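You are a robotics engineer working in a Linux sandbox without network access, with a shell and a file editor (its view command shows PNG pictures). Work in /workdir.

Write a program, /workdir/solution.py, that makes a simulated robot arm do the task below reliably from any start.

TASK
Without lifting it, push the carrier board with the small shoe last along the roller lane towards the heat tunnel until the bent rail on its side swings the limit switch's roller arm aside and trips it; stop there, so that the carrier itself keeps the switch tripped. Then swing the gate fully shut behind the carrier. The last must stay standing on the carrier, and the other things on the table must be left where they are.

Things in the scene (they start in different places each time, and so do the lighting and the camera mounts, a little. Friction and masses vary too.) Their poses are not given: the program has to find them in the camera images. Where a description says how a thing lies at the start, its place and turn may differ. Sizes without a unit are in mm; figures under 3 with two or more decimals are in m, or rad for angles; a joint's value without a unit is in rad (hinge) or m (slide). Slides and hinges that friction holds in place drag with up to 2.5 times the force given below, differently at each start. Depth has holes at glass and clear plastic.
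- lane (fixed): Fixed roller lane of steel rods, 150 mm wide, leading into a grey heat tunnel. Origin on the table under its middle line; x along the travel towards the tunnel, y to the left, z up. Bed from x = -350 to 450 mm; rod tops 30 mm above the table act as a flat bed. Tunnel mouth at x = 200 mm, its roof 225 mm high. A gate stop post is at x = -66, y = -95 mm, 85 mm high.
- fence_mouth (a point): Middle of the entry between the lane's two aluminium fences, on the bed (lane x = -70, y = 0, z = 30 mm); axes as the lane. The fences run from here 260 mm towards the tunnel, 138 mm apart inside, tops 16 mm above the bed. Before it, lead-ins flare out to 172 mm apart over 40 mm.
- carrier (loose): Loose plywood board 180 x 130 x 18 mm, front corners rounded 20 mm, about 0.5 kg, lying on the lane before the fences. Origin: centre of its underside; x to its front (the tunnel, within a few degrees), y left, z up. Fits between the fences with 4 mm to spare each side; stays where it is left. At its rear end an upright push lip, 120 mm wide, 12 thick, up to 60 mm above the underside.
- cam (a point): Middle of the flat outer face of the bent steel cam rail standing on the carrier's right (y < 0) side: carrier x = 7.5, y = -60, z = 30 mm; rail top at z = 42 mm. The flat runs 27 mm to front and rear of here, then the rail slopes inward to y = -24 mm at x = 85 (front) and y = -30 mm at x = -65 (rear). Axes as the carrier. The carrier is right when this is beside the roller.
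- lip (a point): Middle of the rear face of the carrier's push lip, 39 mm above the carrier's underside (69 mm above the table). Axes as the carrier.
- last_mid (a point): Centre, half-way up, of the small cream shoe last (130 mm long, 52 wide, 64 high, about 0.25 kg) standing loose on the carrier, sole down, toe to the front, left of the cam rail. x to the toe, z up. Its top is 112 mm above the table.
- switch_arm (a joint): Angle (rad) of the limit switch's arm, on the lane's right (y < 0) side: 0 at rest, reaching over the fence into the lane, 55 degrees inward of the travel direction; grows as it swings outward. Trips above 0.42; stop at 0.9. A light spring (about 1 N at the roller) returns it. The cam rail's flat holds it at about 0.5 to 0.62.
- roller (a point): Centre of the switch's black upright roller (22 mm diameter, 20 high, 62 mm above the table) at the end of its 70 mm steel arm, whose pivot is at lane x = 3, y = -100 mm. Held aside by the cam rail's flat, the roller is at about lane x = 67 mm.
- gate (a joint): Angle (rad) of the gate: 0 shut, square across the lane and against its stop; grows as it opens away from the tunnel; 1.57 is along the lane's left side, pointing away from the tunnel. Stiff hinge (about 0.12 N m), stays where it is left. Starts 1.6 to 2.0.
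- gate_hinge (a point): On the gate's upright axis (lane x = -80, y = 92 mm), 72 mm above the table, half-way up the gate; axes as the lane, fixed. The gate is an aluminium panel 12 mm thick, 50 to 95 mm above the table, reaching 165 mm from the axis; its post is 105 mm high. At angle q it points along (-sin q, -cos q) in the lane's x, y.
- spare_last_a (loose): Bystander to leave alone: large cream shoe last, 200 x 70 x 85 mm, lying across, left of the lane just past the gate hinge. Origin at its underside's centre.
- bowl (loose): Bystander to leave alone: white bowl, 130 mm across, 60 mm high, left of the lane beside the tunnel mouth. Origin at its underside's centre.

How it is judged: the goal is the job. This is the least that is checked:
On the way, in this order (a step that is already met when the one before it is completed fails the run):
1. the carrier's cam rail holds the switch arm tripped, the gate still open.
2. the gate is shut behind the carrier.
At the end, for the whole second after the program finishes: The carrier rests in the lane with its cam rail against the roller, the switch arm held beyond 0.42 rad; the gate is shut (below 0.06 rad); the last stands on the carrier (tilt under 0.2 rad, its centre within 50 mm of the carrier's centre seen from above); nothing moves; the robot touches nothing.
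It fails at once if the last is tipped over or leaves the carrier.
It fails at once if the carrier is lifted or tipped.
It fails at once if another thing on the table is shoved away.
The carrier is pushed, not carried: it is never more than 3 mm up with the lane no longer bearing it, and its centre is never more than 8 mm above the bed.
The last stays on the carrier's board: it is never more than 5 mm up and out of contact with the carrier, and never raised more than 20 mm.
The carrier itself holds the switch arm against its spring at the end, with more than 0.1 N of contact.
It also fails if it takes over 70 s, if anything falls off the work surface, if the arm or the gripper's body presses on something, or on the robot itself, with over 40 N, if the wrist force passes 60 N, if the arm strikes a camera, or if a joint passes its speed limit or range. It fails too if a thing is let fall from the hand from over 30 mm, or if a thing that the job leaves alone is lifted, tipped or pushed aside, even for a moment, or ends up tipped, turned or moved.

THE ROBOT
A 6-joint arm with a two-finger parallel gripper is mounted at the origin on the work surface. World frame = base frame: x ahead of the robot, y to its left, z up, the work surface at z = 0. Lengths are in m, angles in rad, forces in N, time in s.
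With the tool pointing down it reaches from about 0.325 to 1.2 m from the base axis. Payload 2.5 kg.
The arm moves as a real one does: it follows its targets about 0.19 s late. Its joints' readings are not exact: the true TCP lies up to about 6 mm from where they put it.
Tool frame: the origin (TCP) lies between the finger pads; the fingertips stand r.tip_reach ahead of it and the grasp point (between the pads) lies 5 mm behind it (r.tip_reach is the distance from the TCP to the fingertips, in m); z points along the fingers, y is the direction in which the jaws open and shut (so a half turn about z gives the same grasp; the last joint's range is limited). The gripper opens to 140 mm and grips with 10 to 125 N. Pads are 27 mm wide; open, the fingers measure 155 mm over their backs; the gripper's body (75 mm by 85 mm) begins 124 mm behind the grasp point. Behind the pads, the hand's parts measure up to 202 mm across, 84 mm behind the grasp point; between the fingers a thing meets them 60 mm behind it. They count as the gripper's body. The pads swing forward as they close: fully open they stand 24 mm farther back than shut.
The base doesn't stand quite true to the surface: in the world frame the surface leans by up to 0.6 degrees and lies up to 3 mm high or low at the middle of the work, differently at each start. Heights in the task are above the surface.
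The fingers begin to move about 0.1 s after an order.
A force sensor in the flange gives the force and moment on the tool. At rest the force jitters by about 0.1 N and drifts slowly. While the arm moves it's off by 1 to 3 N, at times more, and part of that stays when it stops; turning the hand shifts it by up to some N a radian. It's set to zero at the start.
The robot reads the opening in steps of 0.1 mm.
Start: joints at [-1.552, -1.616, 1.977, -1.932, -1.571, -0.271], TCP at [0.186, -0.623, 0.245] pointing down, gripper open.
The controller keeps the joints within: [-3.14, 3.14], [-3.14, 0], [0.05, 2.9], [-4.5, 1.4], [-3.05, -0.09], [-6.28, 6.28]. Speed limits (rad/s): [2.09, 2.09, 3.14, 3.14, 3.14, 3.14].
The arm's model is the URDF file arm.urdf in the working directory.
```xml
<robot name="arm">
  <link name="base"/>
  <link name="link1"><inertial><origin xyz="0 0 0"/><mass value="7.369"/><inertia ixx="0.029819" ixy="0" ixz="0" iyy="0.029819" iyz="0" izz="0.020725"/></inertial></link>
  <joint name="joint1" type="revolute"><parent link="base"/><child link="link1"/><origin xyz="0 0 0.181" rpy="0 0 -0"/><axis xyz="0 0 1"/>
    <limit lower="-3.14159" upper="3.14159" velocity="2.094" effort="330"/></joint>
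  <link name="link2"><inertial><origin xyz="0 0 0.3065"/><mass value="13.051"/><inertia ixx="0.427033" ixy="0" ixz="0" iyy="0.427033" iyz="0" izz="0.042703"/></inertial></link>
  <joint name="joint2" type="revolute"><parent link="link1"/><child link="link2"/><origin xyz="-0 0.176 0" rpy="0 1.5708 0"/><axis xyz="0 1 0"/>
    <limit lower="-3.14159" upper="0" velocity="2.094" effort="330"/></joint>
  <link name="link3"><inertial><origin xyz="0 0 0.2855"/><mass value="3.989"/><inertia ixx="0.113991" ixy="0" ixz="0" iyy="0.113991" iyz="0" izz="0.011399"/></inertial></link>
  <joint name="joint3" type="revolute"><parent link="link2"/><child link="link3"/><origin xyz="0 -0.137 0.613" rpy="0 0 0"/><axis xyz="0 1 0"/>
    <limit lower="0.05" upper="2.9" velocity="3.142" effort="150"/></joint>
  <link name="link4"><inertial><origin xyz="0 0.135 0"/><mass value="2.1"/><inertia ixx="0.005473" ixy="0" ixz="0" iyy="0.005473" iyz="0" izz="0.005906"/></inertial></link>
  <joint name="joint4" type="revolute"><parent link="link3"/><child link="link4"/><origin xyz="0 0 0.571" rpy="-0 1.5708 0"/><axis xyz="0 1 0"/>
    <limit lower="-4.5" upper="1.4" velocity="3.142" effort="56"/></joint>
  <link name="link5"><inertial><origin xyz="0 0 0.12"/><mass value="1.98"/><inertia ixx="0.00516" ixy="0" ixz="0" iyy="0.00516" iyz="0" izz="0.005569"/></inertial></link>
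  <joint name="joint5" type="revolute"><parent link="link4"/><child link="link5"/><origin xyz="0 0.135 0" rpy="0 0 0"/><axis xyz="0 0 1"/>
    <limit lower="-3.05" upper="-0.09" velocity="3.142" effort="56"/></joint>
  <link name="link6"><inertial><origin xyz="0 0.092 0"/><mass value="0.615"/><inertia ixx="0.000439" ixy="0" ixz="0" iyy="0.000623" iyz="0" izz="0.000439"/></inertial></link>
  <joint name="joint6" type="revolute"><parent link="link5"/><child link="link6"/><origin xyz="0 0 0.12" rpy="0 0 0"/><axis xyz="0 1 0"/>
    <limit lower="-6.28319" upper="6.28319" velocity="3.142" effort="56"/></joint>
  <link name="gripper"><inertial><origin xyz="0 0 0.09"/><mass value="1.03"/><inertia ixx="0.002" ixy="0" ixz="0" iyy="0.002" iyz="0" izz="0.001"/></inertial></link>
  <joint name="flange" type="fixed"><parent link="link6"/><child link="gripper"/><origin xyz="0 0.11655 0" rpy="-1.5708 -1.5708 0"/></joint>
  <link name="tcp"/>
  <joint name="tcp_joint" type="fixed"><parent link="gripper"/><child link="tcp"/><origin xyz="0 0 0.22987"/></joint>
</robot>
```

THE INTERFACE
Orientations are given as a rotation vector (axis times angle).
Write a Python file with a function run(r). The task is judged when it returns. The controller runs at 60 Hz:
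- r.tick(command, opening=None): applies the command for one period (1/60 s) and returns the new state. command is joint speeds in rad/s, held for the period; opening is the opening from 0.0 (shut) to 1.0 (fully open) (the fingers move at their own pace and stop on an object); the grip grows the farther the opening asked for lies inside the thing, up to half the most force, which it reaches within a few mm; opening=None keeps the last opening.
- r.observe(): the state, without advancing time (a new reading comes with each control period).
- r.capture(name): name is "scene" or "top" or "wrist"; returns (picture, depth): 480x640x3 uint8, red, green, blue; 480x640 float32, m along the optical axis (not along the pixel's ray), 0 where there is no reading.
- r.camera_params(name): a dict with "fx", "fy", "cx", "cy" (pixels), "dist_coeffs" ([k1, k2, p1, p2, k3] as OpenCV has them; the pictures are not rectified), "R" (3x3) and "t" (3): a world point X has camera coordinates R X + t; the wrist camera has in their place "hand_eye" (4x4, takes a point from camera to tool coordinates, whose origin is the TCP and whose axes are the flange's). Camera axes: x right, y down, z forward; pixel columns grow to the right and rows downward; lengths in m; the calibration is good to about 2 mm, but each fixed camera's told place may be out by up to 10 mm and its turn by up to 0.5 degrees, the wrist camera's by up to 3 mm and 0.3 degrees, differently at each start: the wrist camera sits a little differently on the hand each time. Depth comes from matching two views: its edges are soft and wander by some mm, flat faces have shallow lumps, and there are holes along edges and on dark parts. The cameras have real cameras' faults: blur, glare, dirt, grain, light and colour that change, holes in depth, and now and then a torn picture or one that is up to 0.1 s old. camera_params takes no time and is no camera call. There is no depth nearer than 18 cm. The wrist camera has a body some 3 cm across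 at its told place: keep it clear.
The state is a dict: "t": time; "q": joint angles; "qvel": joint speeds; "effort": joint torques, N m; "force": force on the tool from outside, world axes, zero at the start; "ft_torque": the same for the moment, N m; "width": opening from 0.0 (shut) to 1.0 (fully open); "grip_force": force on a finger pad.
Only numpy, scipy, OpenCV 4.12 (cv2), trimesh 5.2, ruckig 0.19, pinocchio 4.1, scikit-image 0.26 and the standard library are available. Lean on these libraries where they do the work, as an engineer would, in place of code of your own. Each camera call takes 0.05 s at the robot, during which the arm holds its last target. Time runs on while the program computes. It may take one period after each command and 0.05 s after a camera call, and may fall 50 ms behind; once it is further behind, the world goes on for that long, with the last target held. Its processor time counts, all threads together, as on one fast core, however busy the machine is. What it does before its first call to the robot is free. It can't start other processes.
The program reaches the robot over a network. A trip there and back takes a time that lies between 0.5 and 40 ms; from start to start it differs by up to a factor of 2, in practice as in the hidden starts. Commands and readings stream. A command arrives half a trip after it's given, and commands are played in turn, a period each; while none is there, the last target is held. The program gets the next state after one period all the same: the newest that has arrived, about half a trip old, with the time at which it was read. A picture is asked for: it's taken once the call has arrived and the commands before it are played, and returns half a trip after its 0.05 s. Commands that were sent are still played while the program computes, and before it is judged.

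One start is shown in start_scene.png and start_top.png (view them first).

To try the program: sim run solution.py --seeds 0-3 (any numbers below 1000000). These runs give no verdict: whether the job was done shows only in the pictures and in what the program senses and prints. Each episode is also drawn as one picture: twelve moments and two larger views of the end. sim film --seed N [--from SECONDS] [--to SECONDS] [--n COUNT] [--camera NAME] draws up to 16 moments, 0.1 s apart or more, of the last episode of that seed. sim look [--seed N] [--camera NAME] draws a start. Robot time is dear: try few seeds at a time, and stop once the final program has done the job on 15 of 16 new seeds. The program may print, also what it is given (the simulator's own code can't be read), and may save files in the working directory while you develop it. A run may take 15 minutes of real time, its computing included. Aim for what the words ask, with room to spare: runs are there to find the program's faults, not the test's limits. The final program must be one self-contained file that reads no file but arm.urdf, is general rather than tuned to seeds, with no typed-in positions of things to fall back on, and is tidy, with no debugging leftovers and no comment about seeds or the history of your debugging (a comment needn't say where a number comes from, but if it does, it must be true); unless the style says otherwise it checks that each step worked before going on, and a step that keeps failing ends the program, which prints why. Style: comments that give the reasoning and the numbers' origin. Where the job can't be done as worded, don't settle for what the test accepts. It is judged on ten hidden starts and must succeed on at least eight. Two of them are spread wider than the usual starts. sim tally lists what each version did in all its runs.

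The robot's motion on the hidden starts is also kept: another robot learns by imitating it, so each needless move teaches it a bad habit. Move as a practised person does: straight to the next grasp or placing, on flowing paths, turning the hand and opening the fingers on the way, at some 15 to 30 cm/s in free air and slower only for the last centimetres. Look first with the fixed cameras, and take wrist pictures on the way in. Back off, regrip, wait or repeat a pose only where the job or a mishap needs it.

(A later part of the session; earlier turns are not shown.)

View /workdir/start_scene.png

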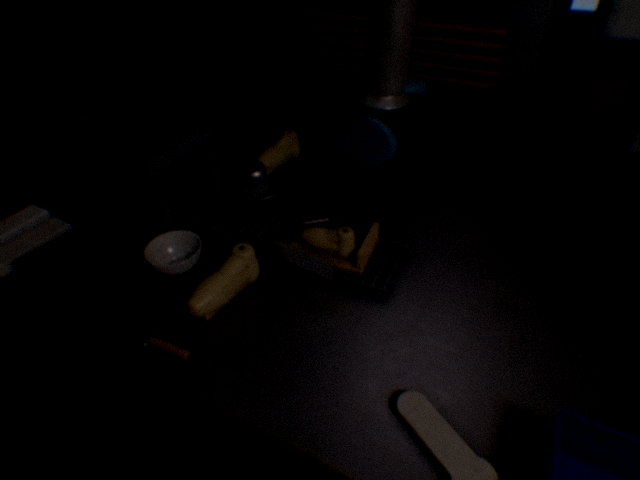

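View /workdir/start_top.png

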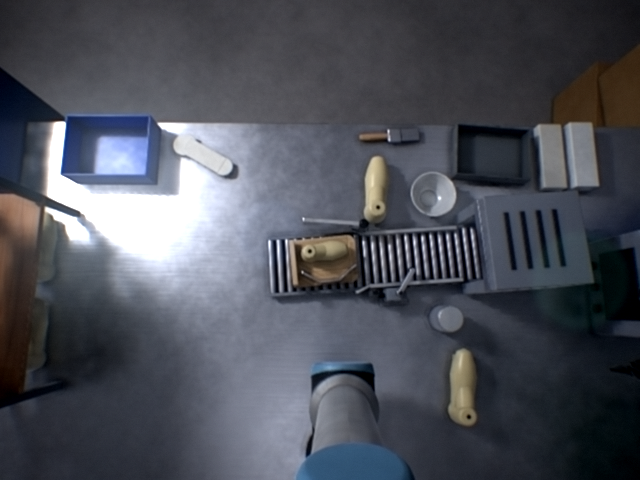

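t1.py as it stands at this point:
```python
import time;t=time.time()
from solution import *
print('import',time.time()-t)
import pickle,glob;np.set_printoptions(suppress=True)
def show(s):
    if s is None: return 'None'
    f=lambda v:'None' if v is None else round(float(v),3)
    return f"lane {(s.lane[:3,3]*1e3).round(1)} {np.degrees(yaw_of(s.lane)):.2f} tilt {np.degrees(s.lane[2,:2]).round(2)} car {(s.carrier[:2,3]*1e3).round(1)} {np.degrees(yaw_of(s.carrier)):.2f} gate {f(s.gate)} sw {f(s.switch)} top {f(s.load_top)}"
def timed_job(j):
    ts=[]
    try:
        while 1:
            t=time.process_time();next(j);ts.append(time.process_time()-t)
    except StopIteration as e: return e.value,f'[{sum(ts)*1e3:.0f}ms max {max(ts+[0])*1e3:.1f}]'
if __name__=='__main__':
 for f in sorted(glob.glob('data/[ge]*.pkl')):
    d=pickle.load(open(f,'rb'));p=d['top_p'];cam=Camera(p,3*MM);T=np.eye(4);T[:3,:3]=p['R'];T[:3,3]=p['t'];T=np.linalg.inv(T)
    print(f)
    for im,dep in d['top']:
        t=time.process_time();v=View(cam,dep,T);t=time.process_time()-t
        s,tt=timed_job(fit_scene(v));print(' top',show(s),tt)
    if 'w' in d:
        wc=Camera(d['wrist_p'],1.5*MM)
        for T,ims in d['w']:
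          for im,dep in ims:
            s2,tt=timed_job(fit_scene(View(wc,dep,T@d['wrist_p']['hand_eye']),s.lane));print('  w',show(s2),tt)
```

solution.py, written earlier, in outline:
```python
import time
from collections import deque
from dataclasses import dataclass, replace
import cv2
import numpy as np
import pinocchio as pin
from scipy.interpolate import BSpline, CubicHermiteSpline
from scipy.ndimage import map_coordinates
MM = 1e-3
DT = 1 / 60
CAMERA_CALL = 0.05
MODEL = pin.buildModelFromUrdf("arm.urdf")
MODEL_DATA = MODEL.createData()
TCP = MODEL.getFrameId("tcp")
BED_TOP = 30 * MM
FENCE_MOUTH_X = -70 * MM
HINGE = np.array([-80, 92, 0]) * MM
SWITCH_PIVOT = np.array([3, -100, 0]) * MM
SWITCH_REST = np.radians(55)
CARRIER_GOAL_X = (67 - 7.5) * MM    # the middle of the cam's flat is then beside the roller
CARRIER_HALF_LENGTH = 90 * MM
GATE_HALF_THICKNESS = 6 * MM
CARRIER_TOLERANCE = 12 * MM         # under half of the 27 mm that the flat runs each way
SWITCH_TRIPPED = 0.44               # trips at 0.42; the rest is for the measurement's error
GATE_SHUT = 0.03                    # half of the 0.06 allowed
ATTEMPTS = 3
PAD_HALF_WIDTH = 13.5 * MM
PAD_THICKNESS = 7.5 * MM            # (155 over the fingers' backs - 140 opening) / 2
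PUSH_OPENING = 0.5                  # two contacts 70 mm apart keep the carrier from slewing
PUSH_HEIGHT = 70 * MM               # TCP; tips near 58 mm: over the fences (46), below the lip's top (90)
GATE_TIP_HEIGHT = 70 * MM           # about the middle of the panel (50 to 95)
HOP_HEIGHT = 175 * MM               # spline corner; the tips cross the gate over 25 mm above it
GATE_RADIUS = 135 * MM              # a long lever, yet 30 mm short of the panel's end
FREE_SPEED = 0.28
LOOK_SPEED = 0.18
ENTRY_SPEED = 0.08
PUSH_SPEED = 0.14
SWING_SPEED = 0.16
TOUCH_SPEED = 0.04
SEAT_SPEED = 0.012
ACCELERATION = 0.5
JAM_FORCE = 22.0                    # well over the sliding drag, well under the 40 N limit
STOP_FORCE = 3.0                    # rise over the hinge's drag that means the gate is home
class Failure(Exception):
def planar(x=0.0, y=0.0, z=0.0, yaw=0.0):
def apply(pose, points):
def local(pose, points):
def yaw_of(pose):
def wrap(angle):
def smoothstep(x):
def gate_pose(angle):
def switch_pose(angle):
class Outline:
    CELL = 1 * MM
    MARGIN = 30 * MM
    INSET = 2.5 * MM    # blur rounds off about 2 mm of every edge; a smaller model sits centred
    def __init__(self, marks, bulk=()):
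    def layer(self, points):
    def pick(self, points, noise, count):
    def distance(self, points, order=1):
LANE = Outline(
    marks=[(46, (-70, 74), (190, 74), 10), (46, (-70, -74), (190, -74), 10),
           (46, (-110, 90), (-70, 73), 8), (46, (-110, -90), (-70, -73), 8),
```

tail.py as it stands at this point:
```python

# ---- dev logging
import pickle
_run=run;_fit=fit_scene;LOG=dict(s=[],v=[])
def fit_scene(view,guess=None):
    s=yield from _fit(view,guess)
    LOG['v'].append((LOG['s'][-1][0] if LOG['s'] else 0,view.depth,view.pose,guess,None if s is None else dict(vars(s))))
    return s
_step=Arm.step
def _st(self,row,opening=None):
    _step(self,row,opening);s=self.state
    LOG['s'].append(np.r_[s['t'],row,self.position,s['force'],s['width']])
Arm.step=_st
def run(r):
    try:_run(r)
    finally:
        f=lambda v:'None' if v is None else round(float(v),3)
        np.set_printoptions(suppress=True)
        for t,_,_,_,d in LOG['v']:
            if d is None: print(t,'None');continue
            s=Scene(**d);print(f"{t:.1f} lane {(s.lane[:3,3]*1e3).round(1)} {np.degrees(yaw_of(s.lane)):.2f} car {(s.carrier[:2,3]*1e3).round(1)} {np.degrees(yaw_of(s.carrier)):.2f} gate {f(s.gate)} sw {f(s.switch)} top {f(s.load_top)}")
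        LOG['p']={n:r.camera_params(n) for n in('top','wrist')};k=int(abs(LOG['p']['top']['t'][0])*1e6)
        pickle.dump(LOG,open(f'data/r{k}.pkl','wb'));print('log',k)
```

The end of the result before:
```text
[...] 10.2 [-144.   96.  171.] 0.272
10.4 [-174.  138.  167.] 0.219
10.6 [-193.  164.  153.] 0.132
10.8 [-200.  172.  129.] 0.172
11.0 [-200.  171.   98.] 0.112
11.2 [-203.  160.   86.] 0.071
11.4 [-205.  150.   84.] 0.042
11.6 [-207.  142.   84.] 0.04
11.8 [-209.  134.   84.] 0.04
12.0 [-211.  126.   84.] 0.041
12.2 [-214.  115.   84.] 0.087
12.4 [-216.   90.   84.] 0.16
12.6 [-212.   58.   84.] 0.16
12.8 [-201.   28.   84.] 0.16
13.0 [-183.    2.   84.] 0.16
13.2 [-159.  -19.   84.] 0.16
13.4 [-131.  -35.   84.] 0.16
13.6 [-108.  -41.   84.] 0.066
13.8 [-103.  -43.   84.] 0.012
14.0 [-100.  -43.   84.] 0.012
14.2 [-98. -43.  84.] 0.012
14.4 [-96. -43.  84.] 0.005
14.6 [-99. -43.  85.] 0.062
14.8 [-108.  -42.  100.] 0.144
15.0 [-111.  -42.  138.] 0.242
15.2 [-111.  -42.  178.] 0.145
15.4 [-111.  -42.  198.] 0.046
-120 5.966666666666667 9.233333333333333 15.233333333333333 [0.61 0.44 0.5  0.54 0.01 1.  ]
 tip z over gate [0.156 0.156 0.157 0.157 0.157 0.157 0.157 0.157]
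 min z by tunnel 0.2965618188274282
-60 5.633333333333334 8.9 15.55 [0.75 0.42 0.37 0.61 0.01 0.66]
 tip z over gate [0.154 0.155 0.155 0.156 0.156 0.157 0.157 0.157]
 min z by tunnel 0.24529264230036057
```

```bash
cd /workdir; sed -i 's/^HOP_HEIGHT = 175 \* MM .*/HOP_HEIGHT = 150 * MM               # TCP; the tips cross the gate some 35 mm above it/' solution.py; python t4.py | grep -A1 '^-'; cat solution.py tail.py > dev.py; sim run dev.py --seeds 0-2
cat > pl.py <<'E'
import pickle,sys,numpy as np,cv2
from solution import *
ims=[]
for k in sys.argv[1:]:
    d=pickle.load(open(f'data/r{k}.pkl','rb'));S=np.array(d['s']);L=[v[4]['lane'] for v in d['v'] if v[4]][-1]
    t=S[:,0];F=S[:,9:12]@L[:3,:3];v=np.linalg.norm(S[2:,6:9]-S[:-2,6:9],axis=1)/np.maximum(t[2:]-t[:-2],1e-3)
    im=np.full((400,1800,3),255,'u1');X=lambda t:t*100
    for y in range(-20,21,5):cv2.line(im,(0,200-y*10),(1800,200-y*10),(220,220,220));cv2.putText(im,str(y),(0,200-y*10),0,.4,(0,0,0))
    for x in range(18):cv2.line(im,(x*100,0),(x*100,400),(220,220,220));cv2.putText(im,str(x),(x*100,395),0,.4,(0,0,0))
    def p(t,y,c):cv2.polylines(im,[np.c_[X(t),y].astype('i4')],False,c,1,cv2.LINE_AA)
    for i,c in enumerate([(0,0,255),(0,160,0),(255,0,0)]):p(t,200-F[:,i]*10,c)
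    p(t[1:-1],400-v*500,(0,0,0));p(t,400-S[:,5]*500,(0,160,255));ims.append(im)
cv2.imwrite('a.png',np.vstack(ims))
E
```

```text
-90 5.9 9.166666666666666 15.383333333333333 [0.68 0.42 0.44 0.58 0.01 0.81]
 tip z over gate [0.132 0.132 0.133 0.133 0.133 0.133 0.133 0.133]
--
-120 5.966666666666667 9.233333333333333 15.1 [0.61 0.43 0.5  0.54 0.01 1.  ]
 tip z over gate [0.132 0.132 0.133 0.133 0.133 0.133 0.133 0.133]
--
-60 5.633333333333334 8.9 15.416666666666666 [0.75 0.42 0.36 0.61 0.01 0.66]
 tip z over gate [0.131 0.131 0.132 0.132 0.133 0.133 0.133 0.133]
seed 0: ran (17.26 s, 0.28 s of it while the program computed)
  peaks (forces smoothed over 0.04 s; joint_speed as a share of its limit): {'wrist_N': 19.15, 'joint_speed': 0.3}
  printed:
    done: switch arm at 0.60 rad, gate at -0.027 rad, carrier -3 mm from its goal
    0.0 lane [539.9  13.4   4.4] -103.69 car [-194.6   11.8] 1.58 gate 1.925 sw -0.064 top 0.11
    4.5 lane [534.   15.2   2.2] -104.78 car [-187.1    7.7] 1.35 gate 1.934 sw None top 0.113
    9.2 lane [533.9  11.6   1.9] -105.24 car [53.6 -2.7] 0.83 gate None sw 0.562 top 0.085
    15.8 lane [534.6  14.5   2.3] -104.46 car [56.6 -3.6] 0.75 gate -0.027 sw 0.596 top 0.113
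    log 51533
seed 1: ran (17.17 s, 0.29 s of it while the program computed)
  peaks (forces smoothed over 0.04 s; joint_speed as a share of its limit): {'wrist_N': 17.49, 'joint_speed': 0.38}
  printed:
    done: switch arm at 0.55 rad, gate at -0.023 rad, carrier -2 mm from its goal
    0.0 lane [486.6  75.7  -4.7] -76.59 car [-204.2    0.9] 0.28 gate None sw -0.005 top 0.114
    4.5 lane [492.   63.8   0.1] -77.90 car [-201.5    0.4] -0.48 gate 1.719 sw None top 0.112
    9.4 lane [494.4  61.9  -0.2] -78.29 car [55.  -1.6] 0.84 gate None sw 0.55 top 0.074
    15.7 lane [492.5  63.6   0. ] -77.96 car [57.3 -1.5] 0.79 gate -0.023 sw 0.554 top 0.113
    log 77251
seed 2: ran (16.7 s, 0.28 s of it while the program computed)
  peaks (forces smoothed over 0.04 s; joint_speed as a share of its limit): {'wrist_N': 18.4, 'joint_speed': 0.29}
  printed:
    done: switch arm at 0.56 rad, gate at -0.022 rad, carrier -1 mm from its goal
    0.0 lane [508.  -97.2   0.1] -101.19 car [-198.1    6.2] -3.43 gate None sw -0.084 top 0.112
    4.0 lane [494.1 -97.3  -2.2] -102.90 car [-195.4    4.7] -2.21 gate 1.751 sw None top 0.113
    8.9 lane [496.8 -98.6  -3.1] -103.38 car [55.9 -1.3] 0.73 gate None sw 0.544 top 0.087
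    15.3 lane [495.3 -96.1  -2.6] -102.54 car [58.4 -2. ] -0.08 gate -0.022 sw 0.561 top 0.113
    log 38747
seed 0 drawn, picture: /workdir/pics/film_11_0.png
seed 1 drawn, picture: /workdir/pics/film_11_1.png
seed 2 drawn, picture: /workdir/pics/film_11_2.png
3 run
```

```bash
cd /workdir; python pl.py 51533 77251 38747
```

View /workdir/a.png

View /workdir/pics/film_11_0.png

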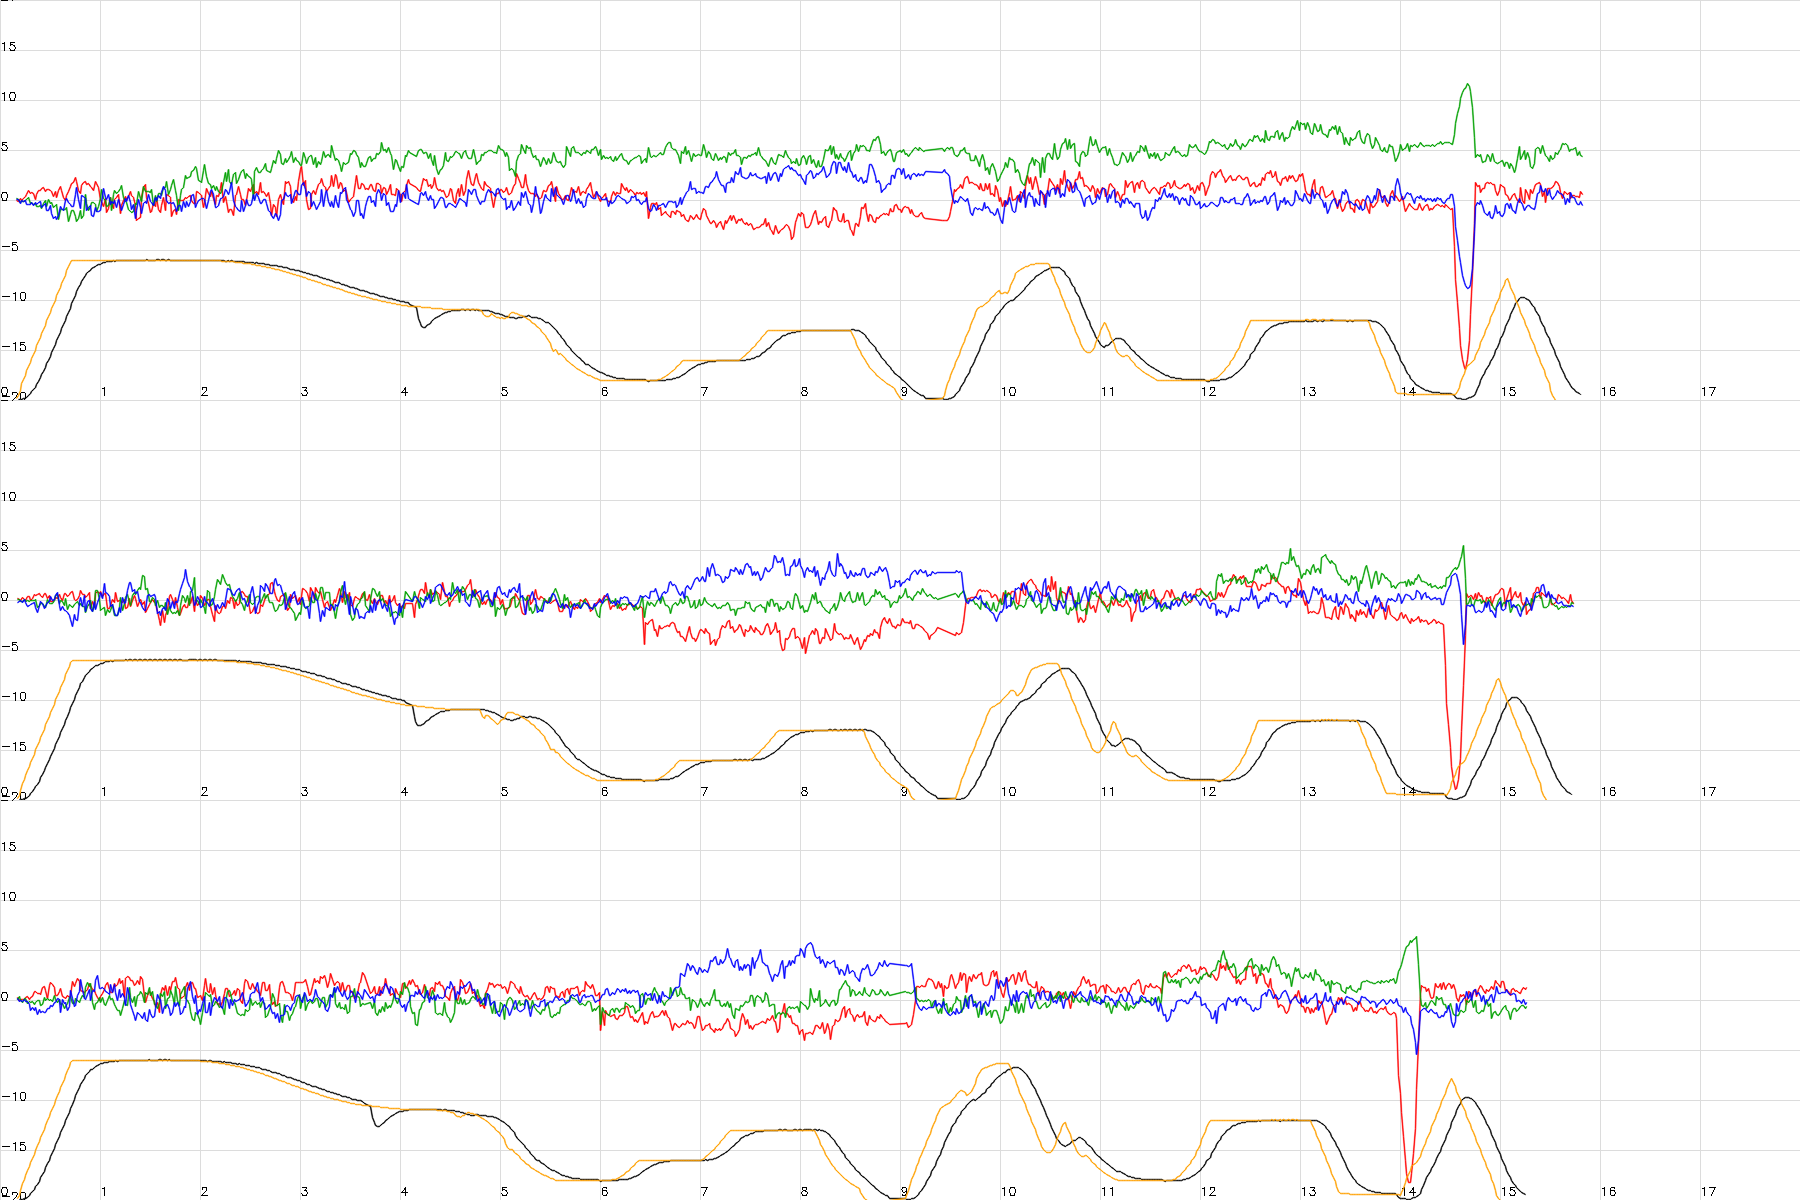

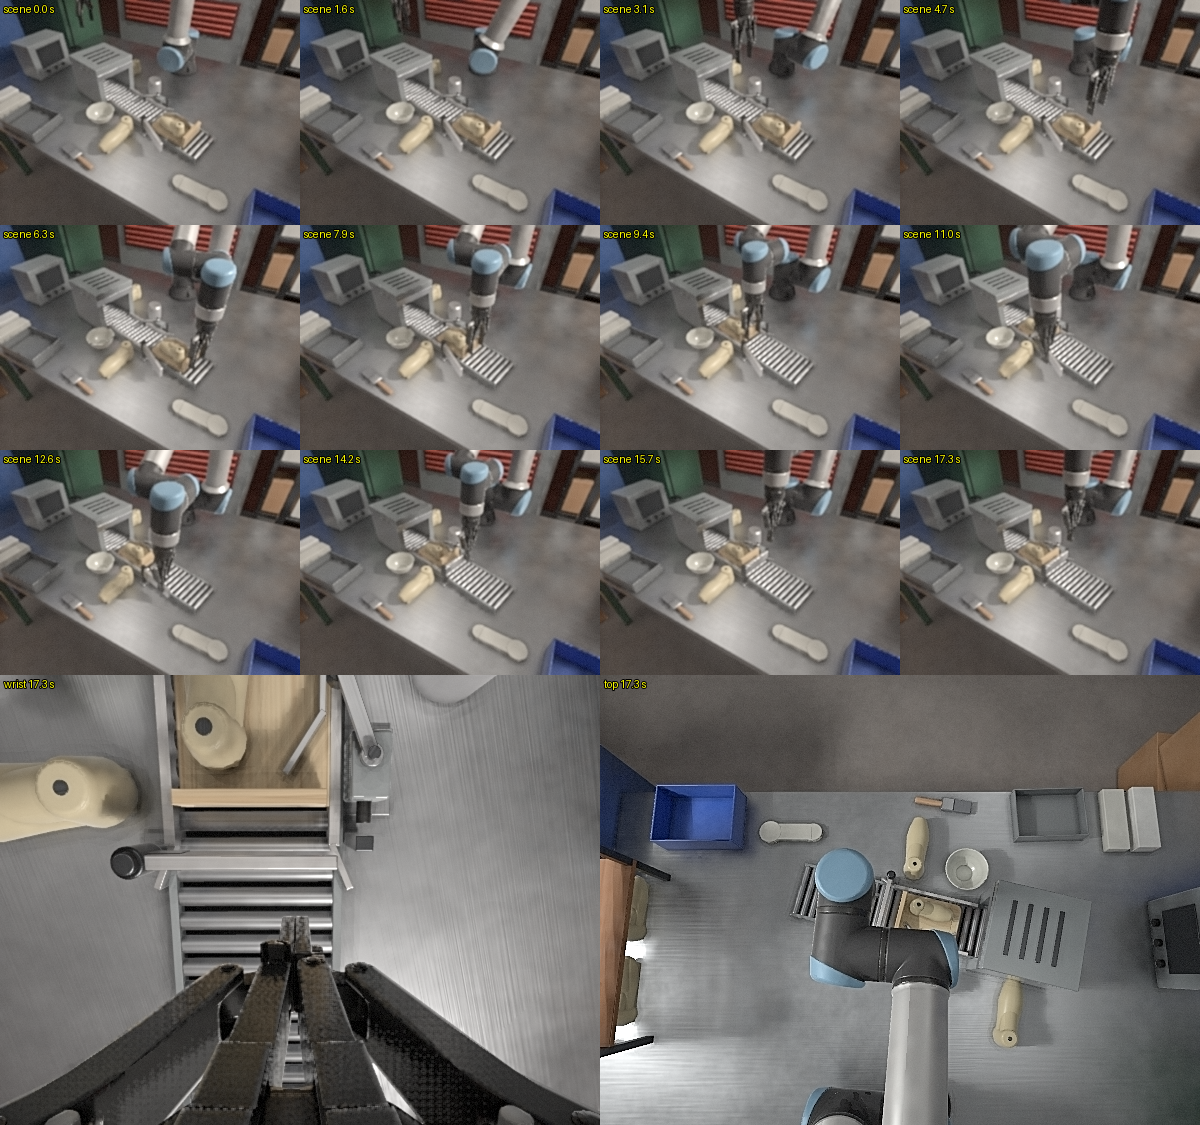

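```bash
cd /workdir; cat > t5.py <<'E'
from t1 import *
S=5;rows=[]
for k in (51533,77251,38747):
    d=pickle.load(open(f'data/r{k}.pkl','rb'));wc=Camera(d['p']['wrist'],1.5*MM);row=[]
    for t,dep,pose,g,s in d['v'][1:]:
        P=local(s['lane'],View(wc,dep,pose).flat_points())
        def c(h,ctr,r):
            Q=P[(abs(P[:,2]*1e3-h)<2)&(np.hypot(*(P[:,:2]*1e3-ctr).T)<r)][:,:2]*1e3
            return None if len(Q)<5 else ((np.percentile(Q,3,axis=0)+np.percentile(Q,97,axis=0))/2).round(1)
        o=''
        if s['gate'] is not None:
            G=local(gate_pose(s['gate']),P);G=G[(abs(G[:,2]-.095)<.002)&(abs(G[:,1])<.012)&(G[:,0]>.02)];f=np.polyfit(G[:,0],G[:,1],1);o=f"free gate {s['gate']-f[0]:.3f} off {f[1]*1e3:.1f}"
        print(k,round(t),'hinge',c(105,(-80,92),20),'stop',c(85,(-66,-95),18),'cap',c(87,(3,-100),12),'box',c(64,(-3,-101),45),o)
        if t>8:
            im=np.zeros((250*3,220*3,3),'u1');col=cv2.applyColorMap(np.clip(P[:,2]/.12*255,0,255).astype('u1')[:,None],cv2.COLORMAP_TURBO)[:,0]
            for n in np.argsort(P[:,2]):cv2.circle(im,(int((P[n,0]*1e3+120)*3),int((120-P[n,1]*1e3)*3)),1,col[n].tolist(),-1)
            for x in(-80,-30,24):cv2.line(im,((x+120)*3,0),((x+120)*3,2000),(255,255,255))
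            row.append(im)
    rows.append(np.vstack(row))
cv2.imwrite('a.png',np.hstack(rows))
E
python t5.py
```

View /workdir/a.png

```text
import 1.979820728302002
51533 5 hinge [-78.2  92.1] stop [-64.9 -93.9] cap [  4.8 -99.6] box [  -2.8 -100.1] free gate 1.938 off 0.4
51533 9 hinge None stop None cap [  2.5 -98.9] box [  -3.4 -100.4] 
51533 16 hinge [-77.3  90.6] stop [-63.6 -95.2] cap [   4.6 -100.4] box [  -2.3 -101. ] free gate 0.007 off 3.7
77251 4 hinge [-77.5  90.9] stop [-64.9 -93.8] cap [  1.5 -99.8] box [ -11.8 -100.3] free gate 1.732 off 1.3
77251 9 hinge None stop [-61.9 -98.9] cap [  3.1 -99.9] box [  -3.3 -100.4] 
77251 16 hinge [-77.6  90.8] stop [-63.2 -93.3] cap [  4.3 -99.2] box [  -3.  -100.7] free gate 0.002 off 2.6
38747 4 hinge [-80.7  91. ] stop [-66.2 -94.2] cap [  1.8 -97.9] box [  -2.9 -100.2] free gate 1.772 off 1.8
38747 9 hinge None stop None cap [  3.1 -99.3] box [  -3.6 -100.6] 
38747 15 hinge [-78.  91.] stop [-63.7 -93.5] cap [   4.  -100.6] box [  -3.6 -100.4] free gate 0.000 off 2.1
```

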